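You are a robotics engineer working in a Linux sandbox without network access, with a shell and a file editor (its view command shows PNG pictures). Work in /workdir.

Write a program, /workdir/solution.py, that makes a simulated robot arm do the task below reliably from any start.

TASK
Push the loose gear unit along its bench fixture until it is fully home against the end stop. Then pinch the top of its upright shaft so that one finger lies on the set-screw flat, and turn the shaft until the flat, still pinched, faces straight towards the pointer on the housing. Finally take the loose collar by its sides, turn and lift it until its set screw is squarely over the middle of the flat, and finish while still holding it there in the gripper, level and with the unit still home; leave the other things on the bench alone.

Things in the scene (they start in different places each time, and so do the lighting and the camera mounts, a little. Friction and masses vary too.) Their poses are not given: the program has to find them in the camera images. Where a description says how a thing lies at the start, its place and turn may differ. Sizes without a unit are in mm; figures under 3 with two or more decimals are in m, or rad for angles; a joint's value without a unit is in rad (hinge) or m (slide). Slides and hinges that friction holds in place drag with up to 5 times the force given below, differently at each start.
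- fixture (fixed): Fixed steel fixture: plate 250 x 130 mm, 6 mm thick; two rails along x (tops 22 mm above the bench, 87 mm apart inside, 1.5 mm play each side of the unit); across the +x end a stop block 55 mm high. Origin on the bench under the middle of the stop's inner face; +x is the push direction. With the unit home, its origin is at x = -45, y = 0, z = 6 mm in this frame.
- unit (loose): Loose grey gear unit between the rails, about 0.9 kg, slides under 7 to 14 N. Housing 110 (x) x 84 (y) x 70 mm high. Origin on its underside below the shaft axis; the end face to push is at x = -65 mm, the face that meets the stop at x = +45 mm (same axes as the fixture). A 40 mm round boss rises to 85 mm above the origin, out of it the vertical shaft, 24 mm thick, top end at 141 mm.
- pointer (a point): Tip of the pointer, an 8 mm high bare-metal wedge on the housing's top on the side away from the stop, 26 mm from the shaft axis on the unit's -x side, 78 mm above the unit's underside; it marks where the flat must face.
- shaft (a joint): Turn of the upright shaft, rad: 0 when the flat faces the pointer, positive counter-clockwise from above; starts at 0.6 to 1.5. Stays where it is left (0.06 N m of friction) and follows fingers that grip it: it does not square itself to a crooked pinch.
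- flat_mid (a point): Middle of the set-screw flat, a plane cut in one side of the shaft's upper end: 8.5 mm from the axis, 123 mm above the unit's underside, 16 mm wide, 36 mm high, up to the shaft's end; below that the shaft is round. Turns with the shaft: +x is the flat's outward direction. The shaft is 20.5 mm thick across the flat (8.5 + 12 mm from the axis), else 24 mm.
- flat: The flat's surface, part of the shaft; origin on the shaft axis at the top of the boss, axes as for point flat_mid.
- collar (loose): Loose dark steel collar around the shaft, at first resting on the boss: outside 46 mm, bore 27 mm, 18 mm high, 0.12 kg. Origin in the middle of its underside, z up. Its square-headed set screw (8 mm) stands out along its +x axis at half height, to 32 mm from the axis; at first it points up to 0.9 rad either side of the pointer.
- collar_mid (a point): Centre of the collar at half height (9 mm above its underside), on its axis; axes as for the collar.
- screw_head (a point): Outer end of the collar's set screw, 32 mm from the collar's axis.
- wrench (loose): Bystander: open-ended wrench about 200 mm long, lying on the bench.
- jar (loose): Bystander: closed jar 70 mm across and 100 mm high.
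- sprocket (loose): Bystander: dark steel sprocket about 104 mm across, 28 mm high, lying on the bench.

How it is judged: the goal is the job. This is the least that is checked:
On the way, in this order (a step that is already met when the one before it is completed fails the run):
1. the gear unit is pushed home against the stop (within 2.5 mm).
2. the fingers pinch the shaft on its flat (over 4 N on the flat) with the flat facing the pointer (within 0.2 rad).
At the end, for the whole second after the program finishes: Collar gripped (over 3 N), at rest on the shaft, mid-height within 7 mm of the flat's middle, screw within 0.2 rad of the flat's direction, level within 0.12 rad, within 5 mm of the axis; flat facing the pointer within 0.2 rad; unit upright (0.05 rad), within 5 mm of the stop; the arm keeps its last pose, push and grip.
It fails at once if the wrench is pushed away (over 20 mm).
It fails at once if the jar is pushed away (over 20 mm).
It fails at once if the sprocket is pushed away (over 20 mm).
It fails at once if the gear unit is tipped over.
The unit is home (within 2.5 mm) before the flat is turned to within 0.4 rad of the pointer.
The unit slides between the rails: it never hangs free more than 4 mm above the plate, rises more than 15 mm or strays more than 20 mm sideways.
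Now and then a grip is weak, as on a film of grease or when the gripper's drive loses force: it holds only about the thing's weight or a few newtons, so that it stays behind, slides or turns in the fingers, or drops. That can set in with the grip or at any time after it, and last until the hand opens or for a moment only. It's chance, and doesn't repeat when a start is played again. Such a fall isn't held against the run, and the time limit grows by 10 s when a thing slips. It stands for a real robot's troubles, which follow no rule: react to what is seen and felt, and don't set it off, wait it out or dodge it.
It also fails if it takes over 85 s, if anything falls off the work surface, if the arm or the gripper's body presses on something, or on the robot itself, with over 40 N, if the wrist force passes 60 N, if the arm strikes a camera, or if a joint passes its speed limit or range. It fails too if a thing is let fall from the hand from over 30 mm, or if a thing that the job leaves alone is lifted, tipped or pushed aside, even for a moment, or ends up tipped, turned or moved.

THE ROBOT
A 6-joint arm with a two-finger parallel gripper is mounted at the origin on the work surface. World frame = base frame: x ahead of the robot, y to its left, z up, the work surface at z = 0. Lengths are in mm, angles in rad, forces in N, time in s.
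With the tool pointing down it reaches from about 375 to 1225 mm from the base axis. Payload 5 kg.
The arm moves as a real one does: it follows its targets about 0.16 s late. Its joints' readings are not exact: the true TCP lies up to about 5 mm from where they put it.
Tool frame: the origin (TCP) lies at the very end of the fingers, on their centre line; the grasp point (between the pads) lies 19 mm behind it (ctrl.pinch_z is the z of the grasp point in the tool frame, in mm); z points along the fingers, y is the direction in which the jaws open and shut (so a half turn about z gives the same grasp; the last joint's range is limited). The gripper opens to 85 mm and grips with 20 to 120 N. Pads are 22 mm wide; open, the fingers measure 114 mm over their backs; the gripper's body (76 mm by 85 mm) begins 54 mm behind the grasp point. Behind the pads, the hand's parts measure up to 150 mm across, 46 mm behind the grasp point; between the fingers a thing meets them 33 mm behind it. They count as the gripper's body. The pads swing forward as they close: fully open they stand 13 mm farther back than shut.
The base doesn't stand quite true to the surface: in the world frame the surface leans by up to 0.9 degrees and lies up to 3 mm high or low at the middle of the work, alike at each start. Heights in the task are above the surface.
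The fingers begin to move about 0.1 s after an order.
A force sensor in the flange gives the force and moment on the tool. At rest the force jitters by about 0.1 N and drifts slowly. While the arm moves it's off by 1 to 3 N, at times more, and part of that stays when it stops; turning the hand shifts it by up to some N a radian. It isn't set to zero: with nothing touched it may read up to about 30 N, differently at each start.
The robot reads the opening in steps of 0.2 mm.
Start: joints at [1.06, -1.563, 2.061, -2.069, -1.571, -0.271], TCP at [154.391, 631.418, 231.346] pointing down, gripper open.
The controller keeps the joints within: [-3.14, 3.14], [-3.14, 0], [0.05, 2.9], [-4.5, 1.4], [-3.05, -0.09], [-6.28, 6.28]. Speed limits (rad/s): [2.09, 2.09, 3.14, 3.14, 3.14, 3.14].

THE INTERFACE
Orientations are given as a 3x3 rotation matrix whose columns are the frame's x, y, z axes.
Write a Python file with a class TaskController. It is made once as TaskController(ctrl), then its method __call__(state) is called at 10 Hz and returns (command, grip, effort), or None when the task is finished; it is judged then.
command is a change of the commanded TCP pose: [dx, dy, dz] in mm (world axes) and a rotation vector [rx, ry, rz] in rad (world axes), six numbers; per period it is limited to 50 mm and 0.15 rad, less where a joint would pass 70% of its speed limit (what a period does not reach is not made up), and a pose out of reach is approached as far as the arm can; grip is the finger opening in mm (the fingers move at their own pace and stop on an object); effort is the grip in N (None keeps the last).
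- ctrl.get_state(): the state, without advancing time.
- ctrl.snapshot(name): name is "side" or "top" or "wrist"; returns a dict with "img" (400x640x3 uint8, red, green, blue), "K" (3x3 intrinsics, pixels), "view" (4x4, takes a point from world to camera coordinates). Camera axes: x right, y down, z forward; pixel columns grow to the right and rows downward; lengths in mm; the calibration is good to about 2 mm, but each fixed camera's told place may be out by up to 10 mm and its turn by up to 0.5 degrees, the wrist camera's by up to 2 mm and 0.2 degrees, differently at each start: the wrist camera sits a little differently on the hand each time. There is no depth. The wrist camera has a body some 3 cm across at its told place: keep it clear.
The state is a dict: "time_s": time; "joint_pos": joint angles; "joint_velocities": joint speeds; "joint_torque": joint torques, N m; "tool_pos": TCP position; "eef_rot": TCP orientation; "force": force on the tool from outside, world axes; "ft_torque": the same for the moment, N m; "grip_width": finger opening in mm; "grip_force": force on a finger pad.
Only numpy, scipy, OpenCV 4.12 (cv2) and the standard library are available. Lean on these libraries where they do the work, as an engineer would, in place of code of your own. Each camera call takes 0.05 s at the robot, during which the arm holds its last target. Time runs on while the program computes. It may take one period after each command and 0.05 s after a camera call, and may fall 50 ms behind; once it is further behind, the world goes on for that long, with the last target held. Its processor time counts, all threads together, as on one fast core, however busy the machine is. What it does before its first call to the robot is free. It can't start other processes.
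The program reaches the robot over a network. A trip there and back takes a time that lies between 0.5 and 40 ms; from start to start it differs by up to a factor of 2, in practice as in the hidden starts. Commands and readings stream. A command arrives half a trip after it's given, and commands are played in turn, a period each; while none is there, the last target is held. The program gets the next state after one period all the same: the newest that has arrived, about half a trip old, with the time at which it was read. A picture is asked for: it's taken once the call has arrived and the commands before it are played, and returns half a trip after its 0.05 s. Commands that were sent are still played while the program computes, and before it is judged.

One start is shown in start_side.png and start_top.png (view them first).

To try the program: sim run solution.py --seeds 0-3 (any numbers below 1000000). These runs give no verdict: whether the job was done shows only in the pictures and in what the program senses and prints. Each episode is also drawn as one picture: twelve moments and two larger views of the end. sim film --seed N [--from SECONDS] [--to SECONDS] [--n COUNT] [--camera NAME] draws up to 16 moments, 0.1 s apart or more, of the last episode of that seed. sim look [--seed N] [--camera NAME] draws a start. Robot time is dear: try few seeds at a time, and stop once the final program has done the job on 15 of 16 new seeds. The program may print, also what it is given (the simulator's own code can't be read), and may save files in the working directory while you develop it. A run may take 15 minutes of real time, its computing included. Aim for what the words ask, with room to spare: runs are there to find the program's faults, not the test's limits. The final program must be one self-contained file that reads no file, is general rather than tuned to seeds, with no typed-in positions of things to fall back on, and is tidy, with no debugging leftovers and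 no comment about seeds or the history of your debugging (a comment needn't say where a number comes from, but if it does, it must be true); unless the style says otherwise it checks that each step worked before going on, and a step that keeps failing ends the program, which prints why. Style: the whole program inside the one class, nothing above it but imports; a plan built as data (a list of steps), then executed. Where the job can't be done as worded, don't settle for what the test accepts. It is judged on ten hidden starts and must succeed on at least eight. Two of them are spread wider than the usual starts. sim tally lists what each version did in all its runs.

View /workdir/start_side.png

View /workdir/start_top.png

```bash
cd /workdir; ls -la; sim --help; sim run --help; sim film --help; sim look --help; nproc; python3 -V
```

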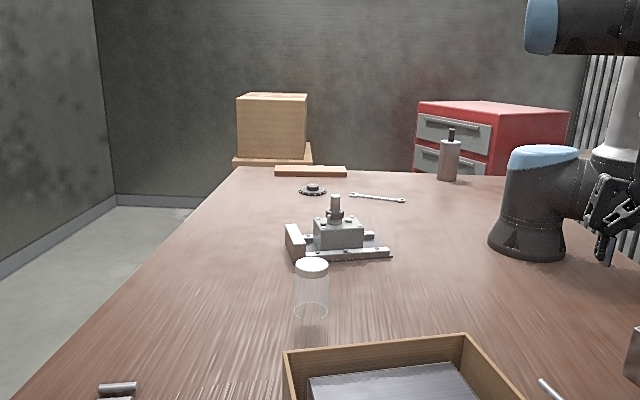

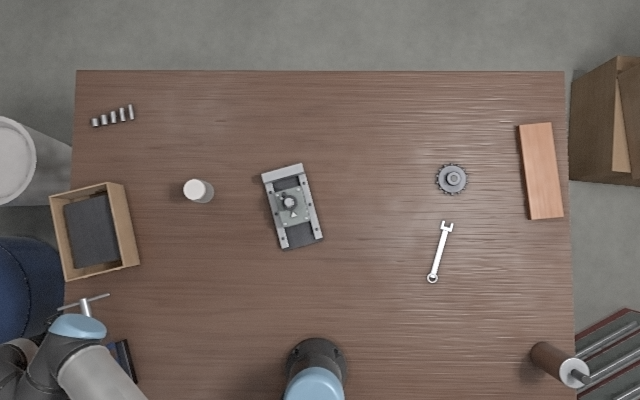

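```text
total 664
drwxr-xr-x  3 agent agent   4096 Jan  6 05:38 .
drwxr-xr-x 23 root  root    4096 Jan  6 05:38 ..
drwxr-xr-x  2 agent agent   4096 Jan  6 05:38 pics
-rw-r--r--  1 agent agent 349604 Jan  1  1970 start_side.png
-rw-r--r--  1 agent agent 313271 Jan  1  1970 start_top.png
usage: sim [-h] {run,look,film,tally} ...

positional arguments:
  {run,look,film,tally}

options:
  -h, --help            show this help message and exit
usage: sim run [-h] [--seeds SEEDS] [--film] program

positional arguments:
  program

options:
  -h, --help     show this help message and exit
  --seeds SEEDS
  --film
usage: sim film [-h] [--seed SEED] [--from START] [--to STOP] [--n N]
                [--camera CAMERA]

options:
  -h, --help       show this help message and exit
  --seed SEED
  --from START
  --to STOP
  --n N
  --camera CAMERA
usage: sim look [-h] [--seed SEED] [--camera CAMERA]

options:
  -h, --help       show this help message and exit
  --seed SEED
  --camera CAMERA
4
Python 3.13.15
```

```bash
cd /workdir; for s in 0 1 2 3 4 5; do sim look --seed $s --camera top; done; sim look --seed 1 --camera wrist; sim look --seed 1; ls pics; sim tally; python3 -c "import cv2,scipy,numpy;print(cv2.__version__,scipy.__version__,numpy.__version__)"; python3 -c "import matplotlib"
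```

```text
picture: /workdir/pics/look_1.png
picture: /workdir/pics/look_2.png
picture: /workdir/pics/look_3.png
picture: /workdir/pics/look_4.png
picture: /workdir/pics/look_5.png
picture: /workdir/pics/look_6.png
picture: /workdir/pics/look_7.png
picture: /workdir/pics/look_8.png
look_1.png
look_2.png
look_3.png
look_4.png
look_5.png
look_6.png
look_7.png
look_8.png
no runs yet
4.12.0 1.16.1 2.3.5
Traceback (most recent call last):
  File "<string>", line 1, in <module>
    import matplotlib
ModuleNotFoundError: No module named 'matplotlib'
```

```bash
cd /workdir; python3 -c "
import cv2,numpy as np
ims=[cv2.imread(f'pics/look_{i}.png') for i in range(1,9)]
print([i.shape for i in ims])
ims=[cv2.resize(i,(640,400)) for i in ims]
cv2.imwrite('m.png',np.vstack([np.hstack(ims[i:i+2]) for i in range(0,8,2)]))"
```

View /workdir/m.png

```text
[(400, 640, 3), (400, 640, 3), (400, 640, 3), (400, 640, 3), (400, 640, 3), (400, 640, 3), (400, 640, 3), (400, 640, 3)]
```

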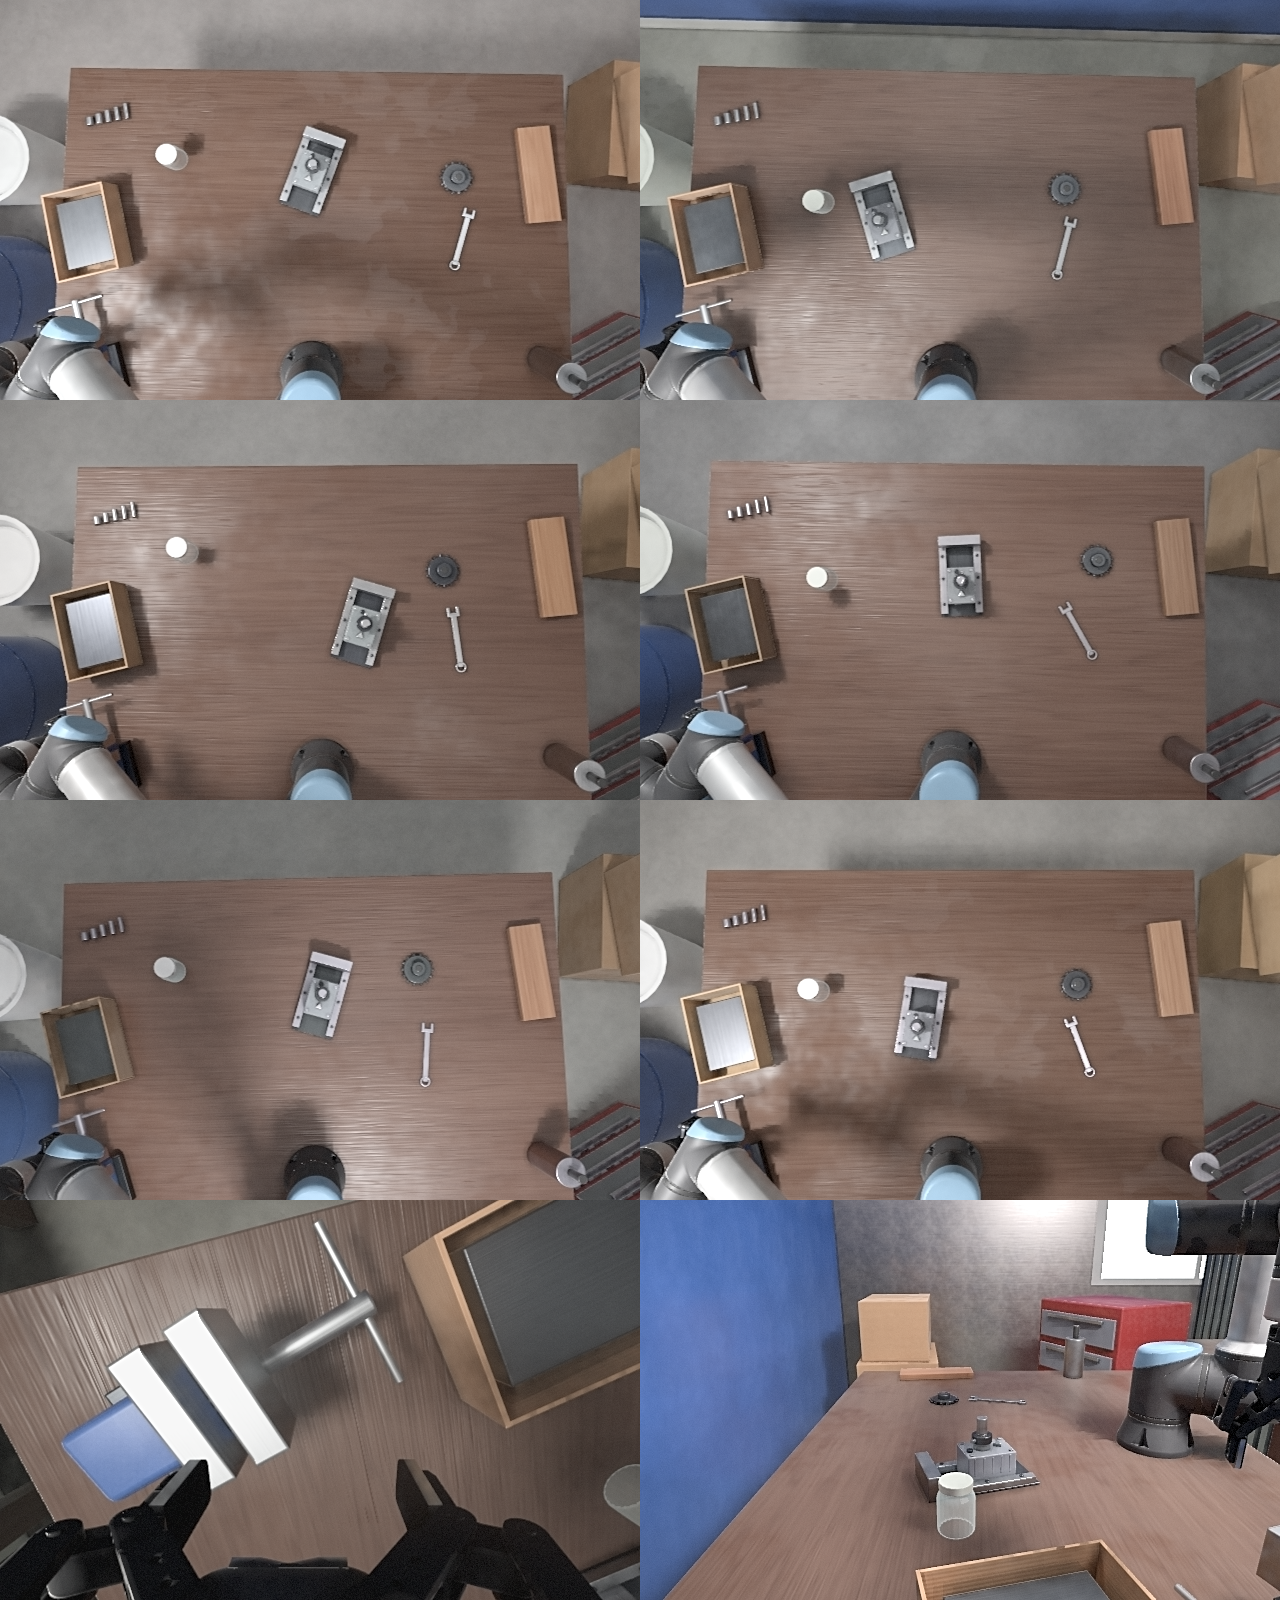

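```bash
cd /workdir; mkdir -p d; cat > probe0.py <<'E'
import numpy as np, pickle, time
class TaskController:
    def __init__(s,c):
        s.c=c
    def __call__(s,st):
        np.set_printoptions(precision=3,suppress=True)
        d={n:s.c.snapshot(n) for n in ('top','side','wrist')}
        d['st']=st
        pickle.dump(d,open('/workdir/d/p0_%d.pkl'%(int(d['top']['img'].sum())%100000),'wb'))
        print(st, s.c.pinch_z, [a for a in dir(s.c) if a[0]!='_'])
        for n in ('top','side','wrist'):
            print(n,d[n]['K'],np.linalg.inv(d[n]['view']))
        T=np.eye(4);T[:3,:3]=st['eef_rot'];T[:3,3]=st['tool_pos']
        print(np.linalg.inv(T)@np.linalg.inv(d['wrist']['view']))
        return None
E
sim run probe0.py --seeds 0-0; ls d
```

```text
seed 0: ran (1.55 s)
  peaks (forces smoothed over 0.04 s; joint_speed as a share of its limit): {'wrist_N': 0.04, 'joint_speed': 0.0}
  printed:
    {'time_s': 0.0, 'joint_pos': array([ 1.06 , -1.563,  2.061, -2.069, -1.571, -0.271]), 'joint_velocities': array([-0.   , -0.   , -0.001, -0.001, -0.   , -0.   ]), 'joint_torque': array([ -0.22 , -41.518, -41.588,  -4.17 ,  -0.005,   0.017]), 'tool_pos': array([154.391, 631.414, 231.343]), 'eef_rot': array([[ 0.237,  0.971,  0.   ],
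           [ 0.971, -0.237,  0.   ],
           [ 0.   ,  0.   , -1.   ]]), 'force': array([  8.605,  16.559, -27.738]), 'ft_torque': array([ 0.431, -0.531, -0.183]), 'grip_force': 0.0, 'grip_width': 85.4} -18.700000000000003 ['PlanningError', 'get_state', 'pinch_z', 'snapshot']
    top [[413.185   0.    316.063]
     [  0.    413.185 196.383]
     [  0.      0.      1.   ]] [[   0.008   -0.998    0.067  453.673]
     [  -1.      -0.008    0.      -6.743]
     [   0.001   -0.067   -0.998 1310.726]
     [   0.       0.       0.       1.   ]]
    side [[438.903   0.    318.585]
     [  0.    438.903 202.622]
     [  0.      0.      1.   ]] [[  -0.999   -0.015    0.037  495.395]
     [  -0.04     0.326   -0.944 1083.134]
     [   0.003   -0.945   -0.327  473.383]
     [   0.       0.       0.       1.   ]]
    wrist [[316.514   0.    322.184]
     [  0.    316.514 202.747]
     [  0.      0.      1.   ]] [[  0.972  -0.226  -0.069 178.087]
     [ -0.237  -0.93   -0.28  701.384]
     [ -0.001   0.288  -0.958 374.57 ]
     [  0.      0.      0.      1.   ]]
    [[   0.001   -0.958   -0.288   73.609]
     [   1.       0.001   -0.       6.405]
     [   0.001   -0.288    0.958 -143.219]
     [   0.       0.       0.       1.   ]]
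1 run
p0_85051.pkl
```

```bash
cd /workdir; cat > probe1.py <<'E'
import numpy as np, pickle, cv2
from scipy.spatial.transform import Rotation as Ro
def coarse(sn):
    cell=5.
    X,Y=np.meshgrid(np.arange(150,1000,cell),np.arange(-600,600,cell))
    P=np.stack([X,Y,X*0+22,X*0+1],-1)@sn['view'][:3].T@sn['K'].T
    uv=(P[...,:2]/P[...,2:]).astype(np.float32)
    im=cv2.remap(cv2.GaussianBlur(sn['img'],(0,0),.8),uv,None,cv2.INTER_LINEAR).astype(np.float32)
    sat=(im.max(2)-im.min(2))/(im.max(2)+10)
    g=np.clip(1-sat/np.median(sat),0,1).astype(np.float32)
    u,v=np.meshgrid(*[np.arange(-34,35)*cell]*2)
    best=(-9,)
    for a in np.arange(-np.pi/2,np.pi/2,.04):
        x=u*np.cos(a)+v*np.sin(a);y=-u*np.sin(a)+v*np.cos(a)
        d=np.maximum(abs(x)-125,abs(y)-65)
        i=d<0;o=(d>0)&(d<25)
        r=cv2.filter2D(g,-1,(i/i.sum()-o/o.sum()).astype(np.float32))
        k=np.unravel_index(r.argmax(),r.shape)
        if r[k]>best[0]:best=(r[k],X[k],Y[k],a)
    return best
def down(y): return np.array([[np.cos(y),np.sin(y),0],[np.sin(y),-np.cos(y),0],[0,0,-1]])
class TaskController:
    def __init__(s,c):
        s.c=c;s.g=s.run()
    def __call__(s,st):
        s.st=st
        return next(s.g,None)
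    def move(s,p,y):
        p=np.array(p,float);n=int(max(np.linalg.norm(p-s.p)/30,abs(y-s.y)/.09,4))+1
        w=np.diff((1-np.cos(np.linspace(0,np.pi,n+1)))/2)
        for k in w: yield (np.r_[(p-s.p)*k,0,0,(y-s.y)*k],85,40)
        s.p,s.y=p,y
        for k in range(5): yield (np.zeros(6),85,40)
    def run(s):
        s.p=s.st['tool_pos'].copy();R=s.st['eef_rot'];s.y=np.arctan2(R[1,0],R[0,0])
        top=s.c.snapshot('top');b=coarse(top);print(b)
        out=dict(top=top,side=s.c.snapshot('side'),b=b,v=[])
        c=np.array(b[1:3]);a=b[3]
        for dy,back,z in [(0,30,240),(0,50,175),(1.57,40,175),(3.14,40,175),(3.14,0,175)]:
            y=a+dy
            yield from s.move(np.r_[c-back*np.array([np.cos(y),np.sin(y)]),z],y)
            sn=s.c.snapshot('wrist');sn['st']=s.c.get_state();out['v'].append(sn)
            print(np.round(sn['st']['tool_pos']-s.p,2),np.round(sn['st']['force'],1),np.round(sn['st']['joint_pos'],2))
        pickle.dump(out,open('/workdir/d/p1_%d_%d.pkl'%(b[1],b[2]),'wb'))
E
python3 -c "
from probe1 import *
d=pickle.load(open('d/p0_85051.pkl','rb'))['top']
for i in range(1,7):
    d['img']=cv2.imread(f'pics/look_{i}.png')[...,::-1].copy();print(coarse(d))
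"; sim run probe1.py --seeds 1-2
python3 -c "
import pickle,glob,cv2,numpy as np
fs=sorted(glob.glob('d/p1*'))
cv2.imwrite('m.png',np.hstack([np.vstack([v['img'][...,::-1] for v in pickle.load(open(f,'rb'))['v']]) for f in fs]))"
```

View /workdir/m.png

```text
(np.float32(0.6340156), np.float64(625.0), np.float64(5.0), np.float64(-0.33079632679489546))
(np.float32(0.54068714), np.float64(995.0), np.float64(-585.0), np.float64(-1.5707963267948966))
(np.float32(0.6661582), np.float64(460.0), np.float64(-150.0), np.float64(-0.2907963267948954))
(np.float32(0.6634479), np.float64(610.0), np.float64(-20.0), np.float64(0.029203673205104863))
(np.float32(0.608037), np.float64(995.0), np.float64(-320.0), np.float64(-1.5707963267948966))
(np.float32(0.58350414), np.float64(475.0), np.float64(100.0), np.float64(-0.13079632679489528))
seed 1: ran (12.42 s, 0.12 s of it while the program computed)
  peaks (forces smoothed over 0.04 s; joint_speed as a share of its limit): {'wrist_N': 1.17, 'joint_speed': 0.44}
  printed:
    (np.float32(0.5421912), np.float64(995.0), np.float64(580.0), np.float64(-1.5707963267948966))
    [-0.01 -0.   -0.01] [-7.8 -5.3 -7.4] [ 0.4  -0.71  0.8  -1.66 -1.57  1.97]
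    [-0.01 -0.    0.02] [-7.4 -5.9 -6.4] [ 0.42 -0.67  0.83 -1.74 -1.57  1.99]
    [0. 0. 0.] [ -6.  -14.9  -7.1] [ 0.39 -0.79  1.05 -1.84 -1.57  0.39]
    [-0.  0.  0.] [  3.3 -13.7  -7.1] [ 0.34 -0.76  1.   -1.82 -1.57 -1.23]
    [-0.01 -0.01 -0.  ] [  4.3 -14.7  -7. ] [ 0.38 -0.72  0.93 -1.78 -1.57 -1.19]
seed 2: ran (11.82 s, 0.12 s of it while the program computed)
  peaks (forces smoothed over 0.04 s; joint_speed as a share of its limit): {'wrist_N': 1.11, 'joint_speed': 0.63}
  printed:
    (np.float32(0.7082682), np.float64(455.0), np.float64(-120.0), np.float64(-0.2907963267948954))
    [-0.    0.01  0.  ] [ -4.   -7.4 -23.8] [-0.66 -1.98  2.36 -1.95 -1.57 -0.37]
    [ 0.01 -0.    0.03] [ -3.4  -7.  -22.7] [-0.68 -1.96  2.48 -2.09 -1.57 -0.39]
    [0.   0.01 0.  ] [ -0.8  -5.6 -24. ] [-0.72 -1.84  2.41 -2.14 -1.57 -2.  ]
    [ 0. -0.  0.] [ -2.3  -3.3 -24. ] [-0.61 -1.76  2.35 -2.16 -1.57 -3.46]
    [ 0.02 -0.    0.01] [ -1.1  -3.1 -24. ] [-0.64 -1.84  2.41 -2.14 -1.57 -3.49]
seed 1 drawn, picture: /workdir/pics/film_3_1.png
seed 2 drawn, picture: /workdir/pics/film_3_2.png
2 run
```

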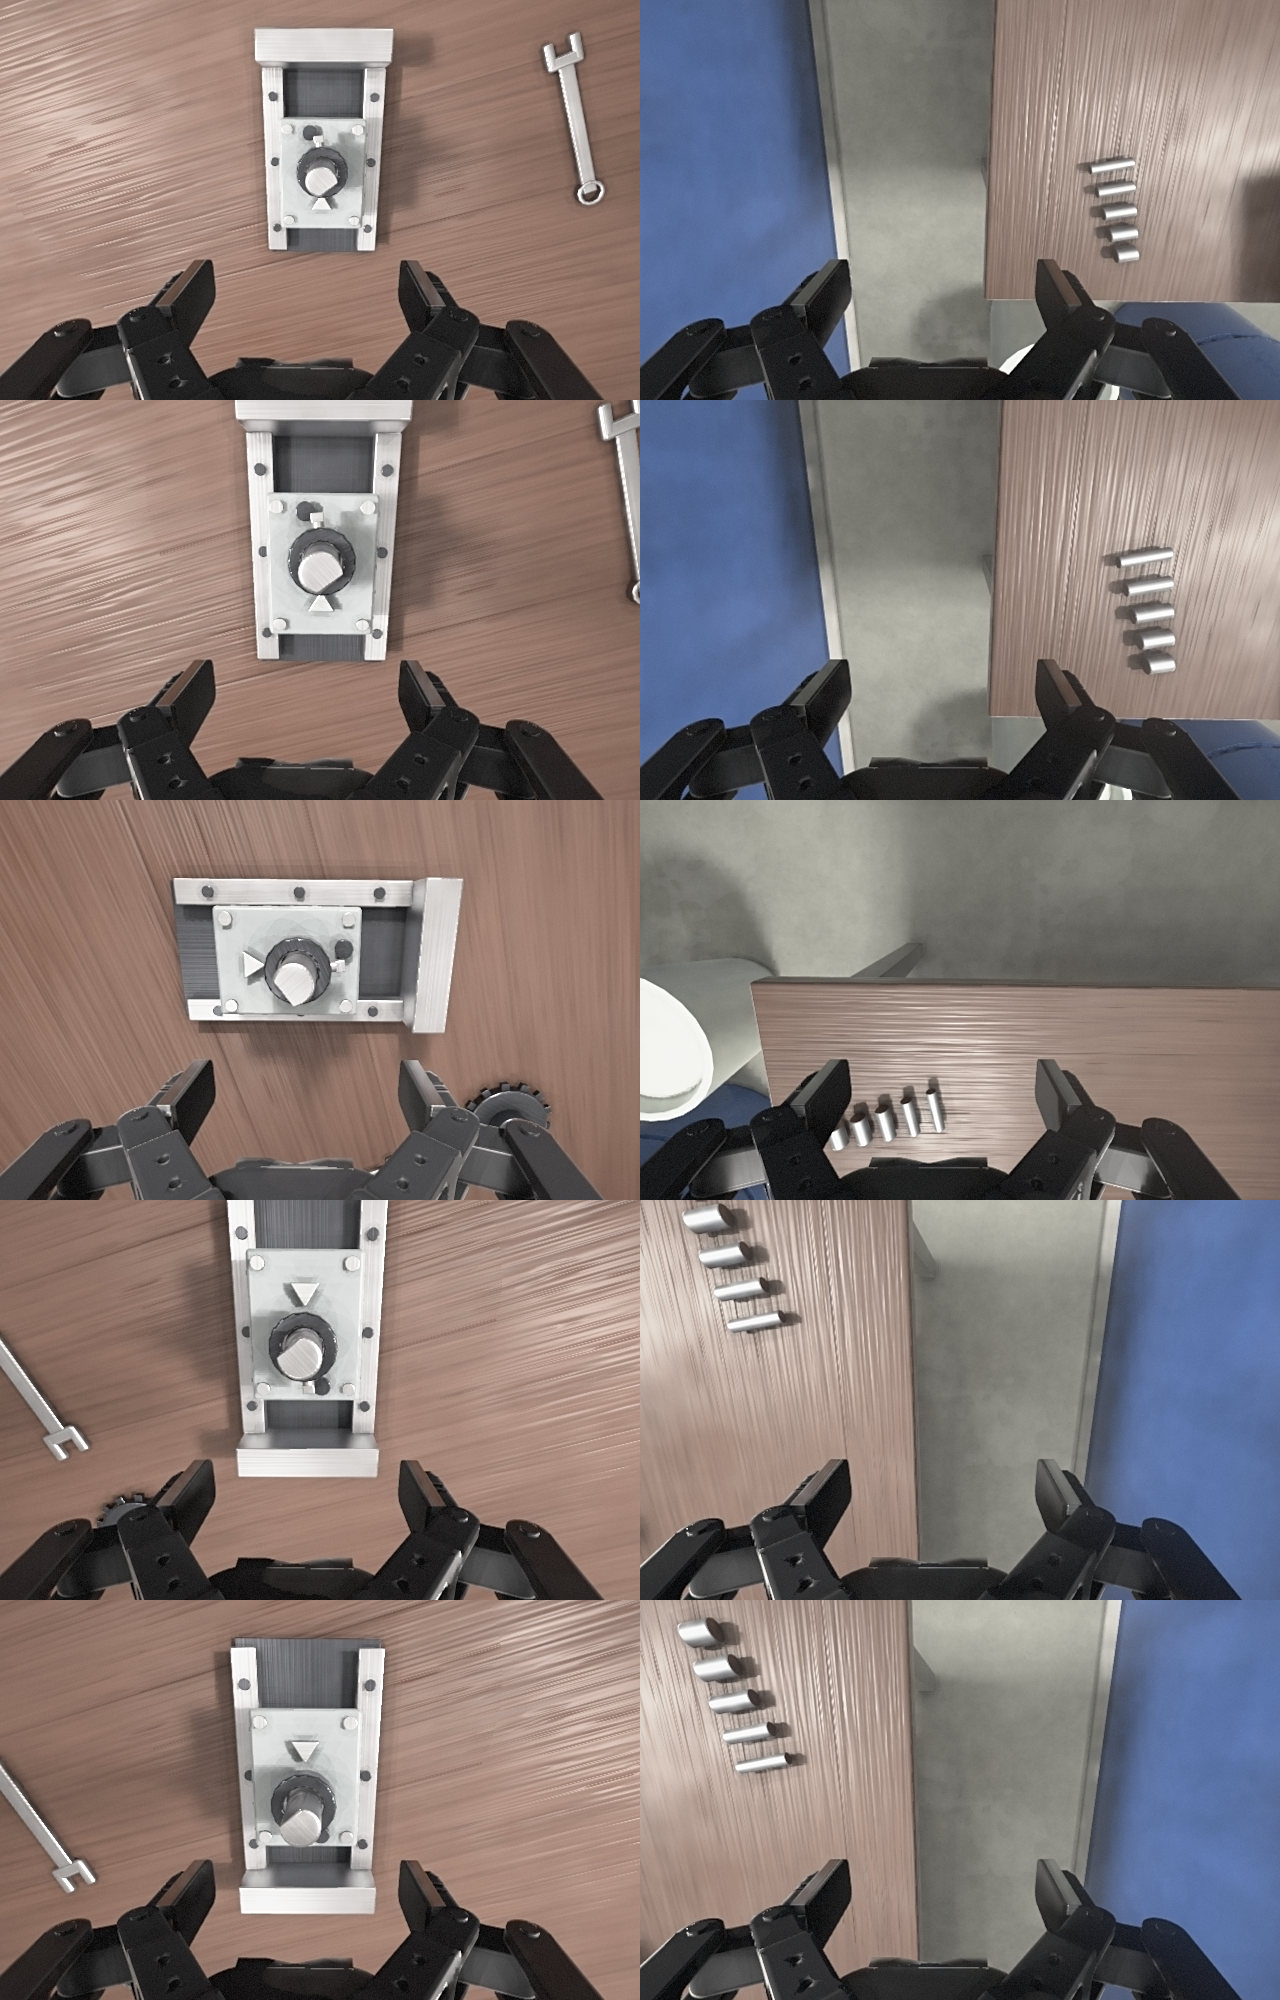

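```bash
cd /workdir; rm d/p1_995*; cat > rect.py <<'E'
import pickle,glob,cv2,numpy as np
d=pickle.load(open(glob.glob('d/p1_455*')[0],'rb'))
a=d['v'][1]['img'][60:260,230:420];b=d['v'][2]['img'][60:260,190:380];c=d['v'][3]['img'][30:230,210:400];e=d['v'][4]['img'][80:280,210:400]
cv2.imwrite('m.png',cv2.resize(np.vstack([np.hstack([a,b]),np.hstack([c,e])])[...,::-1],None,fx=3.5,fy=3.5,interpolation=cv2.INTER_CUBIC))
for v in d['v']:
    st=v['st'];T=np.eye(4);T[:3,:3]=st['eef_rot'];T[:3,3]=st['tool_pos']
    print((np.linalg.inv(T)@np.linalg.inv(v['view']))[:3,3],v['K'][0])
E
python3 rect.py
```

View /workdir/m.png

```text
[  73.59476203    6.39249463 -143.21923783] [316.51389692   0.         322.18408406]
[  73.60858885    6.4056601  -143.24786771] [316.51389692   0.         322.18408406]
[  73.60268336    6.41262704 -143.22380905] [316.51389692   0.         322.18408406]
[  73.60468781    6.41326812 -143.22151973] [316.51389692   0.         322.18408406]
[  73.58654812    6.40714857 -143.22306556] [316.51389692   0.         322.18408406]
```

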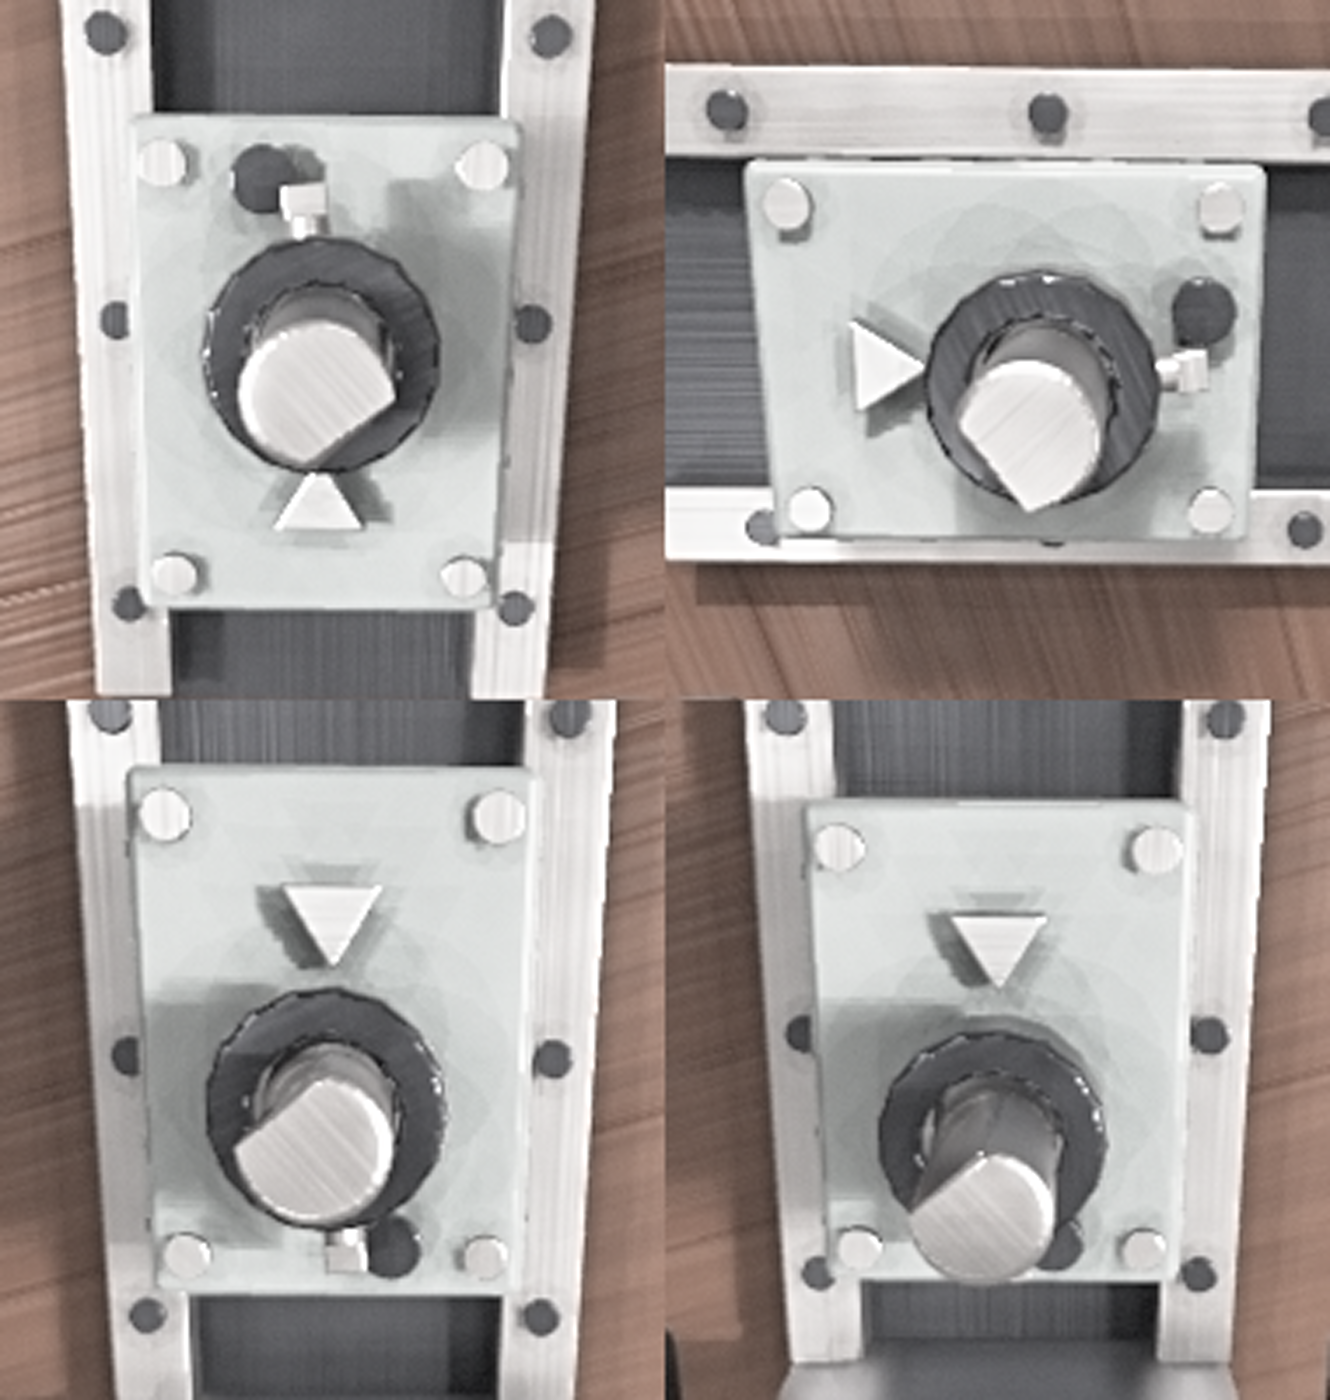

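```bash
cd /workdir; cat > rect.py <<'E'
import pickle,glob,cv2,numpy as np
d=pickle.load(open(glob.glob('d/p1_455*')[0],'rb'))
_,cx,cy,a=d['b']
def rect(sn,z):
    u,v=np.meshgrid(np.arange(-150,150,.4),np.arange(-80,80,.4))
    X=cx+u*np.cos(a)+v*np.sin(a);Y=cy+u*np.sin(a)-v*np.cos(a)
    P=np.stack([X,Y,X*0+z,X*0+1],-1)@sn['view'][:3].T@sn['K'].T
    im=cv2.remap(sn['img'],(P[...,:2]/P[...,2:]).astype(np.float32),None,cv2.INTER_CUBIC)[...,::-1].copy()
    for k in range(0,750,25): cv2.line(im,(k,0),(k,14 if k%125==0 else 6),(0,255,255));cv2.line(im,(0,k),(6,k),(0,255,255))
    return im
cv2.imwrite('m.png',np.vstack([np.hstack([rect(d['v'][i],z) for i in (0,2)]) for z in (22,55,76)]))
E
python3 rect.py
```

View /workdir/m.png

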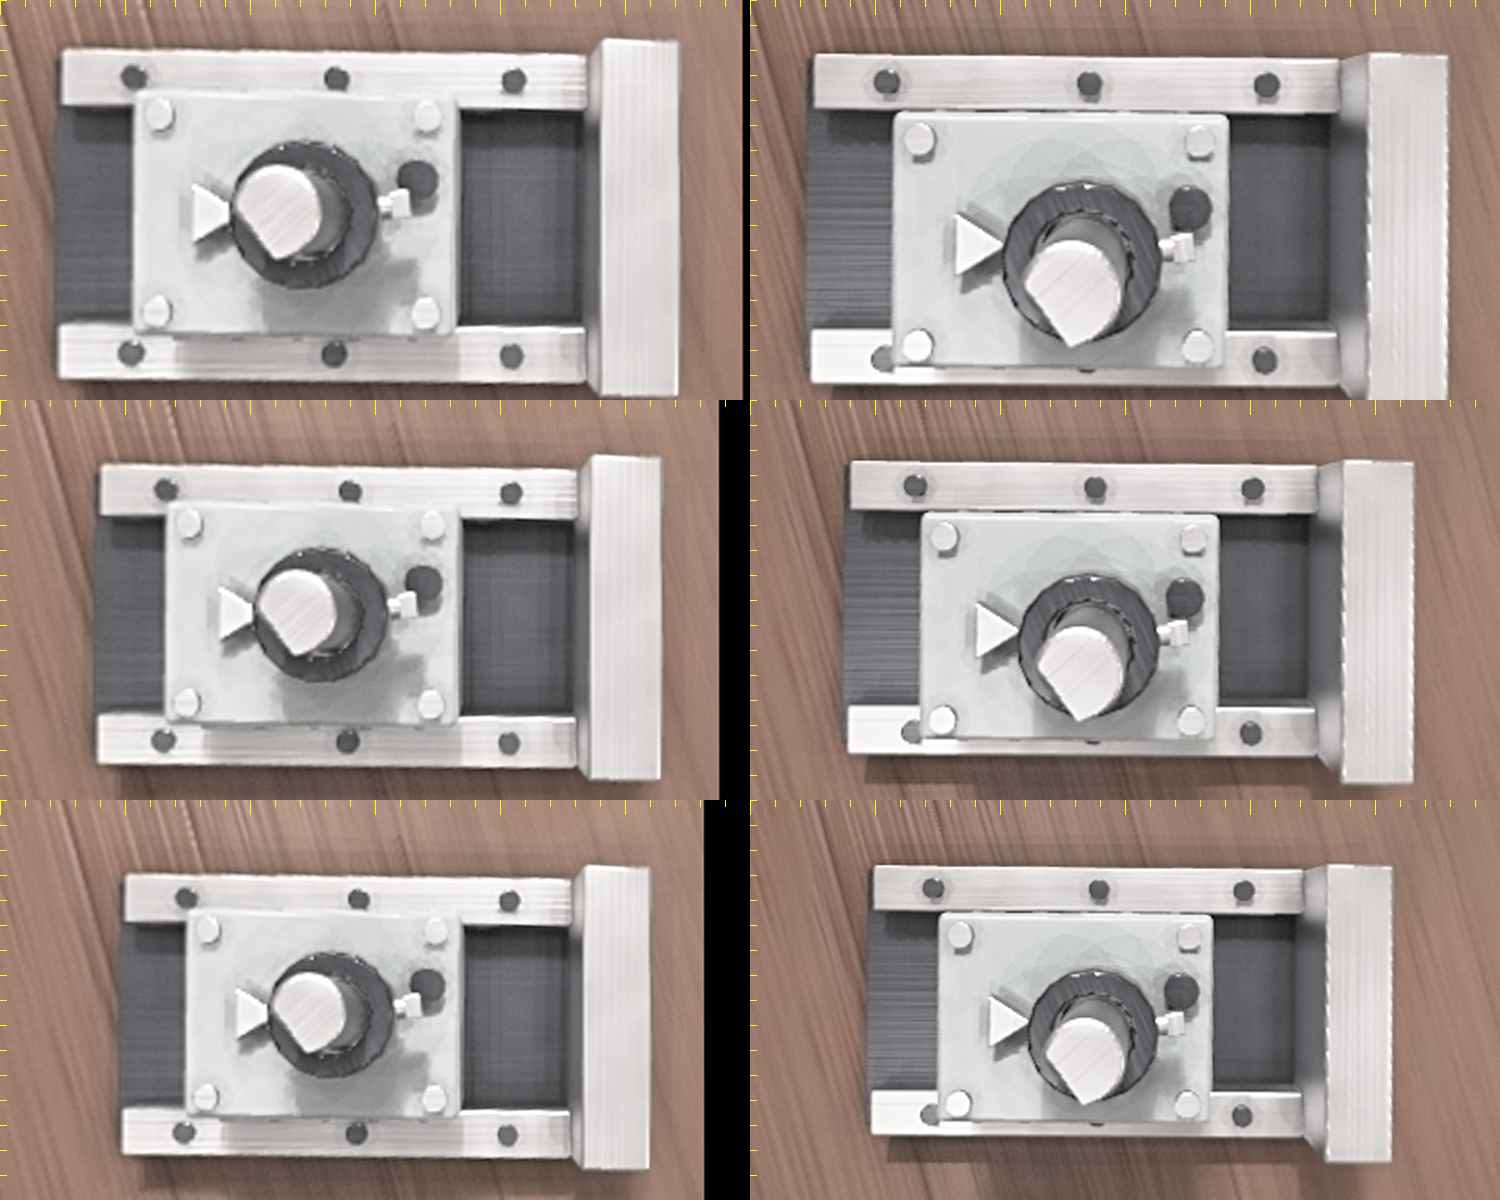

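```bash
cd /workdir; cat > solution.py <<'E'
import cv2
import numpy as np
from scipy.ndimage import map_coordinates
from scipy.optimize import least_squares
from scipy.spatial.transform import Rotation


class TaskController:
    HOME_X = -45.0
    UNIT_BACK = -65.0
    HOUSING_TOP = 76.0
    SHAFT_TOP = 147.0
    SHAFT_R = 12.0
    FLAT_R = 8.5
    FLAT_Z = 129.0
    COLLAR_R = 23.0
    COLLAR_HALF = 9.0
    COLLAR_REST_Z = 100.0

    OVERVIEW_Z = 235.0
    CLEAR_Z = 165.0
    PUSH_Z = 26.0
    PUSH_TILT = 0.26
    OPEN = 85.0

    class Fault(Exception):
        def __init__(self, why, redo=None):
            super().__init__(why)
            self.redo = redo

    def __init__(self, ctrl):
        self.ctrl = ctrl
        self.state = ctrl.get_state()
        self.sent = self.transform(self.state["tool_pos"], self.state["eef_rot"])
        self.opening, self.effort = self.OPEN, 40.0
        self.mount = np.zeros(5)
        self.set_fixture(np.zeros(6))
        self.commands = self.execute()

    def __call__(self, state):
        self.state = state
        return next(self.commands, None)

    def execute(self):
        yield from self.locate()
        yield from self.push_home()
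        yield from self.survey()

    def locate(self):
        centre, heading = self.find_footprint(self.ctrl.snapshot("top"))
        yield from self.move([*(centre - 35 * self.heading(heading)), self.OVERVIEW_Z, heading, 0], speed=400)
        view = yield from self.look()
        self.find_fixture(view, centre, heading)

    def push_home(self):
        pad = 11 * np.cos(self.PUSH_TILT)
        start = self.axis[0] + self.UNIT_BACK - pad - 14
        home = self.HOME_X + self.UNIT_BACK - pad
        self.opening, self.effort = 0.0, 60.0
        yield from self.move([start, 0, self.CLEAR_Z, 0, self.PUSH_TILT])
        yield from self.wait(0.3)
        yield from self.move([start, 0, self.PUSH_Z, 0, self.PUSH_TILT], speed=120, guard=15)
        yield from self.wait(0.3)
        zero = self.wrist_force()
        while self.hand[0] < home + 10:
            push = -self.load(zero)[0]
            if push > 24:
                break
            step = np.clip((home - 4 - self.hand[0]) / 3, 0.4, 3.5)
            yield self.command(self.hand + [step, 0, 0, 0, 0])
        yield from self.move(self.hand - [12, 0, 0, 0, 0])
        yield from self.move([*self.hand[:2], self.CLEAR_Z, *self.hand[3:]])

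    def survey(self):
        self.opening = self.OPEN
        views = []
        for yaw in np.arange(4) * np.pi / 2:
            yield from self.move([*([self.HOME_X, 0] - 55 * self.heading(yaw)), self.CLEAR_Z, yaw, 0])
            views.append((yield from self.look()))

    # ---- Motion

    def command(self, hand):
        self.hand = np.array(hand, float)
        turn = Rotation.from_euler("ZYX", [hand[3], -hand[4], np.pi])
        pose = self.frame(self.fixture) @ self.transform(hand[:3], turn.as_matrix())
        change = np.r_[pose[:3, 3] - self.sent[:3, 3],
                       Rotation.from_matrix(pose[:3, :3] @ self.sent[:3, :3].T).as_rotvec()]
        self.sent = pose
        return change, self.opening, self.effort

    def set_fixture(self, fixture):
        self.fixture = np.array(fixture, float)
        pose = np.linalg.inv(self.frame(self.fixture)) @ self.sent
        self.hand = np.r_[pose[:3, 3], np.arctan2(pose[1, 0], pose[0, 0]), 0]

    def move(self, goal, speed=250, spin=1.35, guard=None):
        start, way = self.hand, np.asarray(goal, float) - self.hand
        periods = int(np.ceil(10 * max(np.linalg.norm(way[:3]) / speed, np.linalg.norm(way[3:]) / spin, 0.1)))
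        zero = self.wrist_force()
        for share in np.cumsum(np.convolve(np.ones(periods) / periods, np.ones(4) / 4)):
            yield self.command(start + share * way)
            if guard and np.linalg.norm(self.load(zero)) > guard:
                raise self.Fault("the hand ran into something")

    def wait(self, seconds):
        for _ in range(round(10 * seconds)):
            yield self.command(self.hand)

    def wrist_force(self):
        return self.state["eef_rot"].T @ self.state["force"]

    def load(self, zero):
        return self.frame(self.fixture)[:3, :3].T @ self.state["eef_rot"] @ (self.wrist_force() - zero)

    # ---- Vision

    def look(self):
        yield from self.wait(0.4)
        return self.prepare(self.ctrl.snapshot("wrist"))

    def prepare(self, view):
        view["tone"] = cv2.GaussianBlur(np.sqrt(view["img"][..., 2].astype(np.float32)), (0, 0), 0.7)
        return view

    def find_footprint(self, view):
        cell = 6.0
        x, y = np.meshgrid(np.arange(150, 1100, cell), np.arange(-700, 700, cell))
        pixels = self.project(view["K"] @ view["view"][:3], np.dstack([x, y, np.full_like(x, 22)]))
        plan = cv2.remap(cv2.GaussianBlur(view["img"], (0, 0), 0.8), pixels.astype(np.float32), None,
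                         cv2.INTER_LINEAR).astype(np.float32)
        colour = np.ptp(plan, axis=2) / (plan.max(axis=2) + 10)
        grey = np.clip(1 - colour / np.median(colour), 0, 1)
        u, v = np.meshgrid(*[np.arange(-30, 31) * cell] * 2)
        best = (-np.inf,)
        for angle in np.arange(-np.pi / 2, np.pi / 2, 0.06):
            c, s = self.heading(angle)
            along, across = u * c + v * s, v * c - u * s
            masks = [(abs(along) < 125) & (abs(across) < 65)]
            for side in (-1, 1):
                masks += [(abs(along - 142 * side) < 12) & (abs(across) < 65),
                          (abs(along) < 125) & (abs(across - 82 * side) < 12)]
            inside, *borders = [cv2.filter2D(grey, -1, np.float32(m / m.sum())) for m in masks]
            score = inside - np.max(borders, axis=0)
            k = score.argmax()
            best = max(best, (score.flat[k], x.flat[k], y.flat[k], angle))
        self.note("footprint", best)
        return np.array(best[1:3]), best[3]

    def note(self, *a):
        pass

    def find_fixture(self, view, centre, heading):
        outline = self.fixture_edges()
        shifts = np.array([[x, y, 0] for x in range(-32, 33, 4) for y in range(-32, 33, 4)])
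        best = (-np.inf,)
        for yaw in np.add.outer([heading, heading + np.pi], np.arange(-0.12, 0.13, 0.04)).ravel():
            pose = np.r_[centre + 97 * self.heading(yaw), 0, yaw, 0, 0]
            edges = self.apply(self.frame(pose), outline) + shifts[:, None, None]
            score = self.contrast(view, view["K"] @ view["view"][:3], edges, 4.0).mean(axis=1)
            best = max(best, (score.max(), *(pose[:3] + shifts[score.argmax()]), *pose[3:]))
        fixture = np.array(best[1:])
        self.note("fixture0", best)
        camera = self.camera(view, fixture, self.mount)
        places = np.arange(-200.0, self.HOME_X + 8)
        edges = self.unit_edges() + np.outer(places, [1, 0, 0])[:, None, None]
        score = self.contrast(view, camera, edges, 3.0).mean(axis=1)
        unit_x = places[score.argmax()]
        self.note("unit0", unit_x, score.max())
        outline = self.fixture_edges(unit_x)
        unit = self.unit_edges()
        p, found = self.fit([view], lambda p: ([self.camera(view, p[:6], self.mount)],
                                               np.vstack([outline, unit + [p[6], p[7], 0]])),
                            np.r_[fixture, unit_x, 0], [10, 10, 5, 0.1, 0.01, 0.01, 10, 2], (5, 3, 2))
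        self.note("fixture", p, found.mean())
        self.set_fixture(p[:6])
        self.axis = p[6:8]

    def fixture_edges(self, unit_x=None):
        edges = [self.segment((28, -62), (28, 62), 55, 16)]
        for side in (-1, 1):
            rail = [self.segment((-5, 65), (-205, 65), 22, 24), self.segment((25, 65), (3, 65), 55, 4),
                    self.segment((-210, 62), (-210, 46), 22, 5)]
            inner = self.segment((-205, 43.5), (-10, 43.5), 22, 24)
            if unit_x is not None:
                inner = inner[abs(inner[:, 0, 0] - (unit_x - 10)) > 75]
            edges.append(np.vstack(rail + [inner]) * [1, side, 1])
        return np.vstack(edges)

    def unit_edges(self):
        return np.vstack([self.segment((self.UNIT_BACK, 32), (self.UNIT_BACK, -32), self.HOUSING_TOP, 12),
                          self.segment((45, -32), (45, 32), self.HOUSING_TOP, 12),
                          self.arc(self.COLLAR_R, self.COLLAR_REST_Z + self.COLLAR_HALF, 0, 2 * np.pi, 24, -1)])

    @staticmethod
    def segment(a, b, z, count):
        points = np.linspace([*a, z], [*b, z], count)
        right = np.array([b[1] - a[1], a[0] - b[0], 0])
        return np.stack([points, points + right / np.linalg.norm(right)], axis=1)

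    @staticmethod
    def arc(radius, z, first, last, count, outward=1):
        angles = first + (last - first) * (np.arange(count) + 0.5) / count
        spokes = np.c_[np.cos(angles), np.sin(angles), np.zeros(count)]
        return np.stack([radius * spokes, (radius + outward) * spokes], axis=1) + [0, 0, z]

    def camera(self, view, fixture, mount):
        error = self.transform([mount[0], mount[1], 0], Rotation.from_rotvec(mount[2:]).as_matrix())
        return view["K"] @ (error @ view["view"] @ self.frame(fixture))[:3]

    def tones(self, view, pixels, offsets):
        at, across = pixels[..., :1, :], np.diff(pixels, axis=-2)
        spots = at + across * np.asarray(offsets)[:, None]
        return map_coordinates(view["tone"], [spots[..., 1], spots[..., 0]], order=1, cval=np.nan)

    def contrast(self, view, camera, edges, gap):
        tones = self.tones(view, self.project(camera, edges), [-gap, gap])
        return np.tanh(np.nan_to_num(tones[..., 0] - tones[..., 1]) / 2)

    def fit(self, views, model, guess, spread, reaches):
        guess, spread = np.array(guess, float), np.array(spread, float)

        def pixels(q):
            cameras, edges = model(guess + q * spread)
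            return np.array([self.project(camera, edges) for camera in cameras])

        q = np.zeros(len(guess))
        for reach in reaches:
            now = pixels(q)
            offsets = np.arange(-reach - 0.5, reach + 0.55, 0.1)
            tones = np.array([self.tones(view, pix, offsets) for view, pix in zip(views, now)])
            drop = np.nan_to_num(tones[..., :-10] - tones[..., 10:])
            peak = drop.argmax(axis=-1)
            found = (drop.max(axis=-1) > 0.35) & (peak > 0) & (peak < drop.shape[-1] - 1)
            across = now[:, :, 1] - now[:, :, 0]
            seen = now[:, :, 0] + across * offsets[peak + 5, None]
            weight = found * np.minimum(drop.max(axis=-1), 1) / np.linalg.norm(across, axis=-1) / 0.5

            def residuals(q):
                return np.r_[(weight * np.sum((pixels(q)[:, :, 0] - seen) * across, axis=-1)).ravel(), q]

            result = least_squares(residuals, q, loss="soft_l1", ftol=1e-3, max_nfev=12)
            q = result.x
        found &= np.linalg.norm(pixels(q)[:, :, 0] - seen, axis=-1) < 1.5
        return guess + q * spread, found

    # ---- Geometry

    @staticmethod
    def heading(angle):
        return np.array([np.cos(angle), np.sin(angle)])

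    @staticmethod
    def transform(position, rotation):
        matrix = np.eye(4)
        matrix[:3, :3], matrix[:3, 3] = rotation, position
        return matrix

    def frame(self, pose):
        return self.transform(pose[:3], Rotation.from_euler("zyx", pose[3:]).as_matrix())

    @staticmethod
    def apply(matrix, points):
        return points @ matrix[:3, :3].T + matrix[:3, 3]

    def project(self, camera, points):
        rays = self.apply(camera, points)
        return rays[..., :2] / rays[..., 2:]
E
cat > tail.py <<'E'

import pickle as _pk
_Base = TaskController
class TaskController(_Base):
    def __init__(s, ctrl):
        np.set_printoptions(precision=3, suppress=True, linewidth=200, legacy='1.25')
        s.rec = dict(snaps=[], log=[])
        class P:
            pinch_z = ctrl.pinch_z
            def get_state(_): return ctrl.get_state()
            def snapshot(_, n):
                v = ctrl.snapshot(n)
                s.rec['snaps'].append(dict(v, name=n, t=s.state['time_s'], **{k: np.copy(getattr(s, k, None)) for k in ('hand','fixture','mount','axis','flat','collar')}))
                return v
        _Base.__init__(s, P())
    def note(s, n, *a): print('%.1f' % s.state['time_s'], n, *[np.round(np.array(x, float), 3) for x in a])
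    def __call__(s, st):
        try: r = _Base.__call__(s, st)
        except Exception:
            import traceback; print(traceback.format_exc()); r = None
        s.rec['log'].append(dict(st, hand=s.hand.copy(), fixture=s.fixture.copy(), opening=s.opening))
        if r is None or st['time_s'] > 84.5 and not s.rec.get('late'):
            s.rec['late'] = 1
            n = '/workdir/d/r_%d_%d.pkl' % tuple(np.round(s.fixture[:2])); print(n)
            _pk.dump(s.rec, open(n, 'wb'))
        return r
E
cat > t0.py <<'E'
import pickle,glob,time,cv2,numpy as np
from solution import TaskController as T
np.set_printoptions(precision=3,suppress=True,linewidth=200,legacy='1.25')
p0=pickle.load(open('d/p0_85051.pkl','rb'))
class C:
    pinch_z=-18.7
    def get_state(s): return p0['st']
T.note=lambda s,n,*a:print(n,*[np.round(np.array(x,float),3) for x in a])
def new(): return T(C())
if __name__=='__main__':
    t=new();d=p0['top']
    for i in range(1,7):
        d['img']=cv2.imread(f'pics/look_{i}.png')[...,::-1].copy();t.find_footprint(d)
    d=pickle.load(open(glob.glob('d/p1_455*')[0],'rb'))
    t0=time.process_time();c,h=t.find_footprint(d['top']);print(time.process_time()-t0)
    for v in d['v']: t0=time.process_time();t.find_fixture(t.prepare(v),c,h);print(time.process_time()-t0)
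E
OMP_NUM_THREADS=1 python3 t0.py
```

```text
footprint [  0.649 624.      8.     -0.371]
footprint [  0.39  480.    218.      0.349]
footprint [   0.729  462.    -154.      -0.311]
footprint [  0.721 606.    -16.      0.049]
footprint [  0.632 546.    -28.     -0.251]
footprint [  0.58  474.    104.     -0.131]
footprint [   0.746  456.    -118.      -0.311]
0.5199024600000004
fixture0 [   0.752  536.353 -151.664    0.      -0.311    0.       0.   ]
unit0 -99.0 0.932
fixture [ 534.752 -151.545    3.404   -0.299    0.004   -0.016  -95.349   -1.133] 0.979
0.15901163900000004
fixture0 [   0.612  536.353 -151.664    0.      -0.311    0.       0.   ]
unit0 -100.0 0.951
fixture [ 533.989 -151.067    1.914   -0.299   -0.003   -0.003  -95.125    0.365] 0.845
0.15312714999999955
fixture0 [   0.722  532.353 -155.664    0.      -0.311    0.       0.   ]
unit0 -94.0 0.789
fixture [ 535.069 -153.122    1.515   -0.299    0.008   -0.01   -96.751   -0.545] 0.951
0.15502946999999967
fixture0 [   0.706  540.353 -155.664    0.      -0.311    0.       0.   ]
unit0 -99.0 0.897
fixture [ 537.908 -153.31     0.333   -0.3      0.012   -0.011  -97.903   -0.721] 0.887
0.1529024699999999
fixture0 [   0.792  536.353 -155.664    0.      -0.311    0.       0.   ]
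unit0 -96.0 0.75
fixture [ 537.063 -153.311    1.576   -0.3      0.013   -0.004  -97.688   -0.148] 0.93
0.14982498
```

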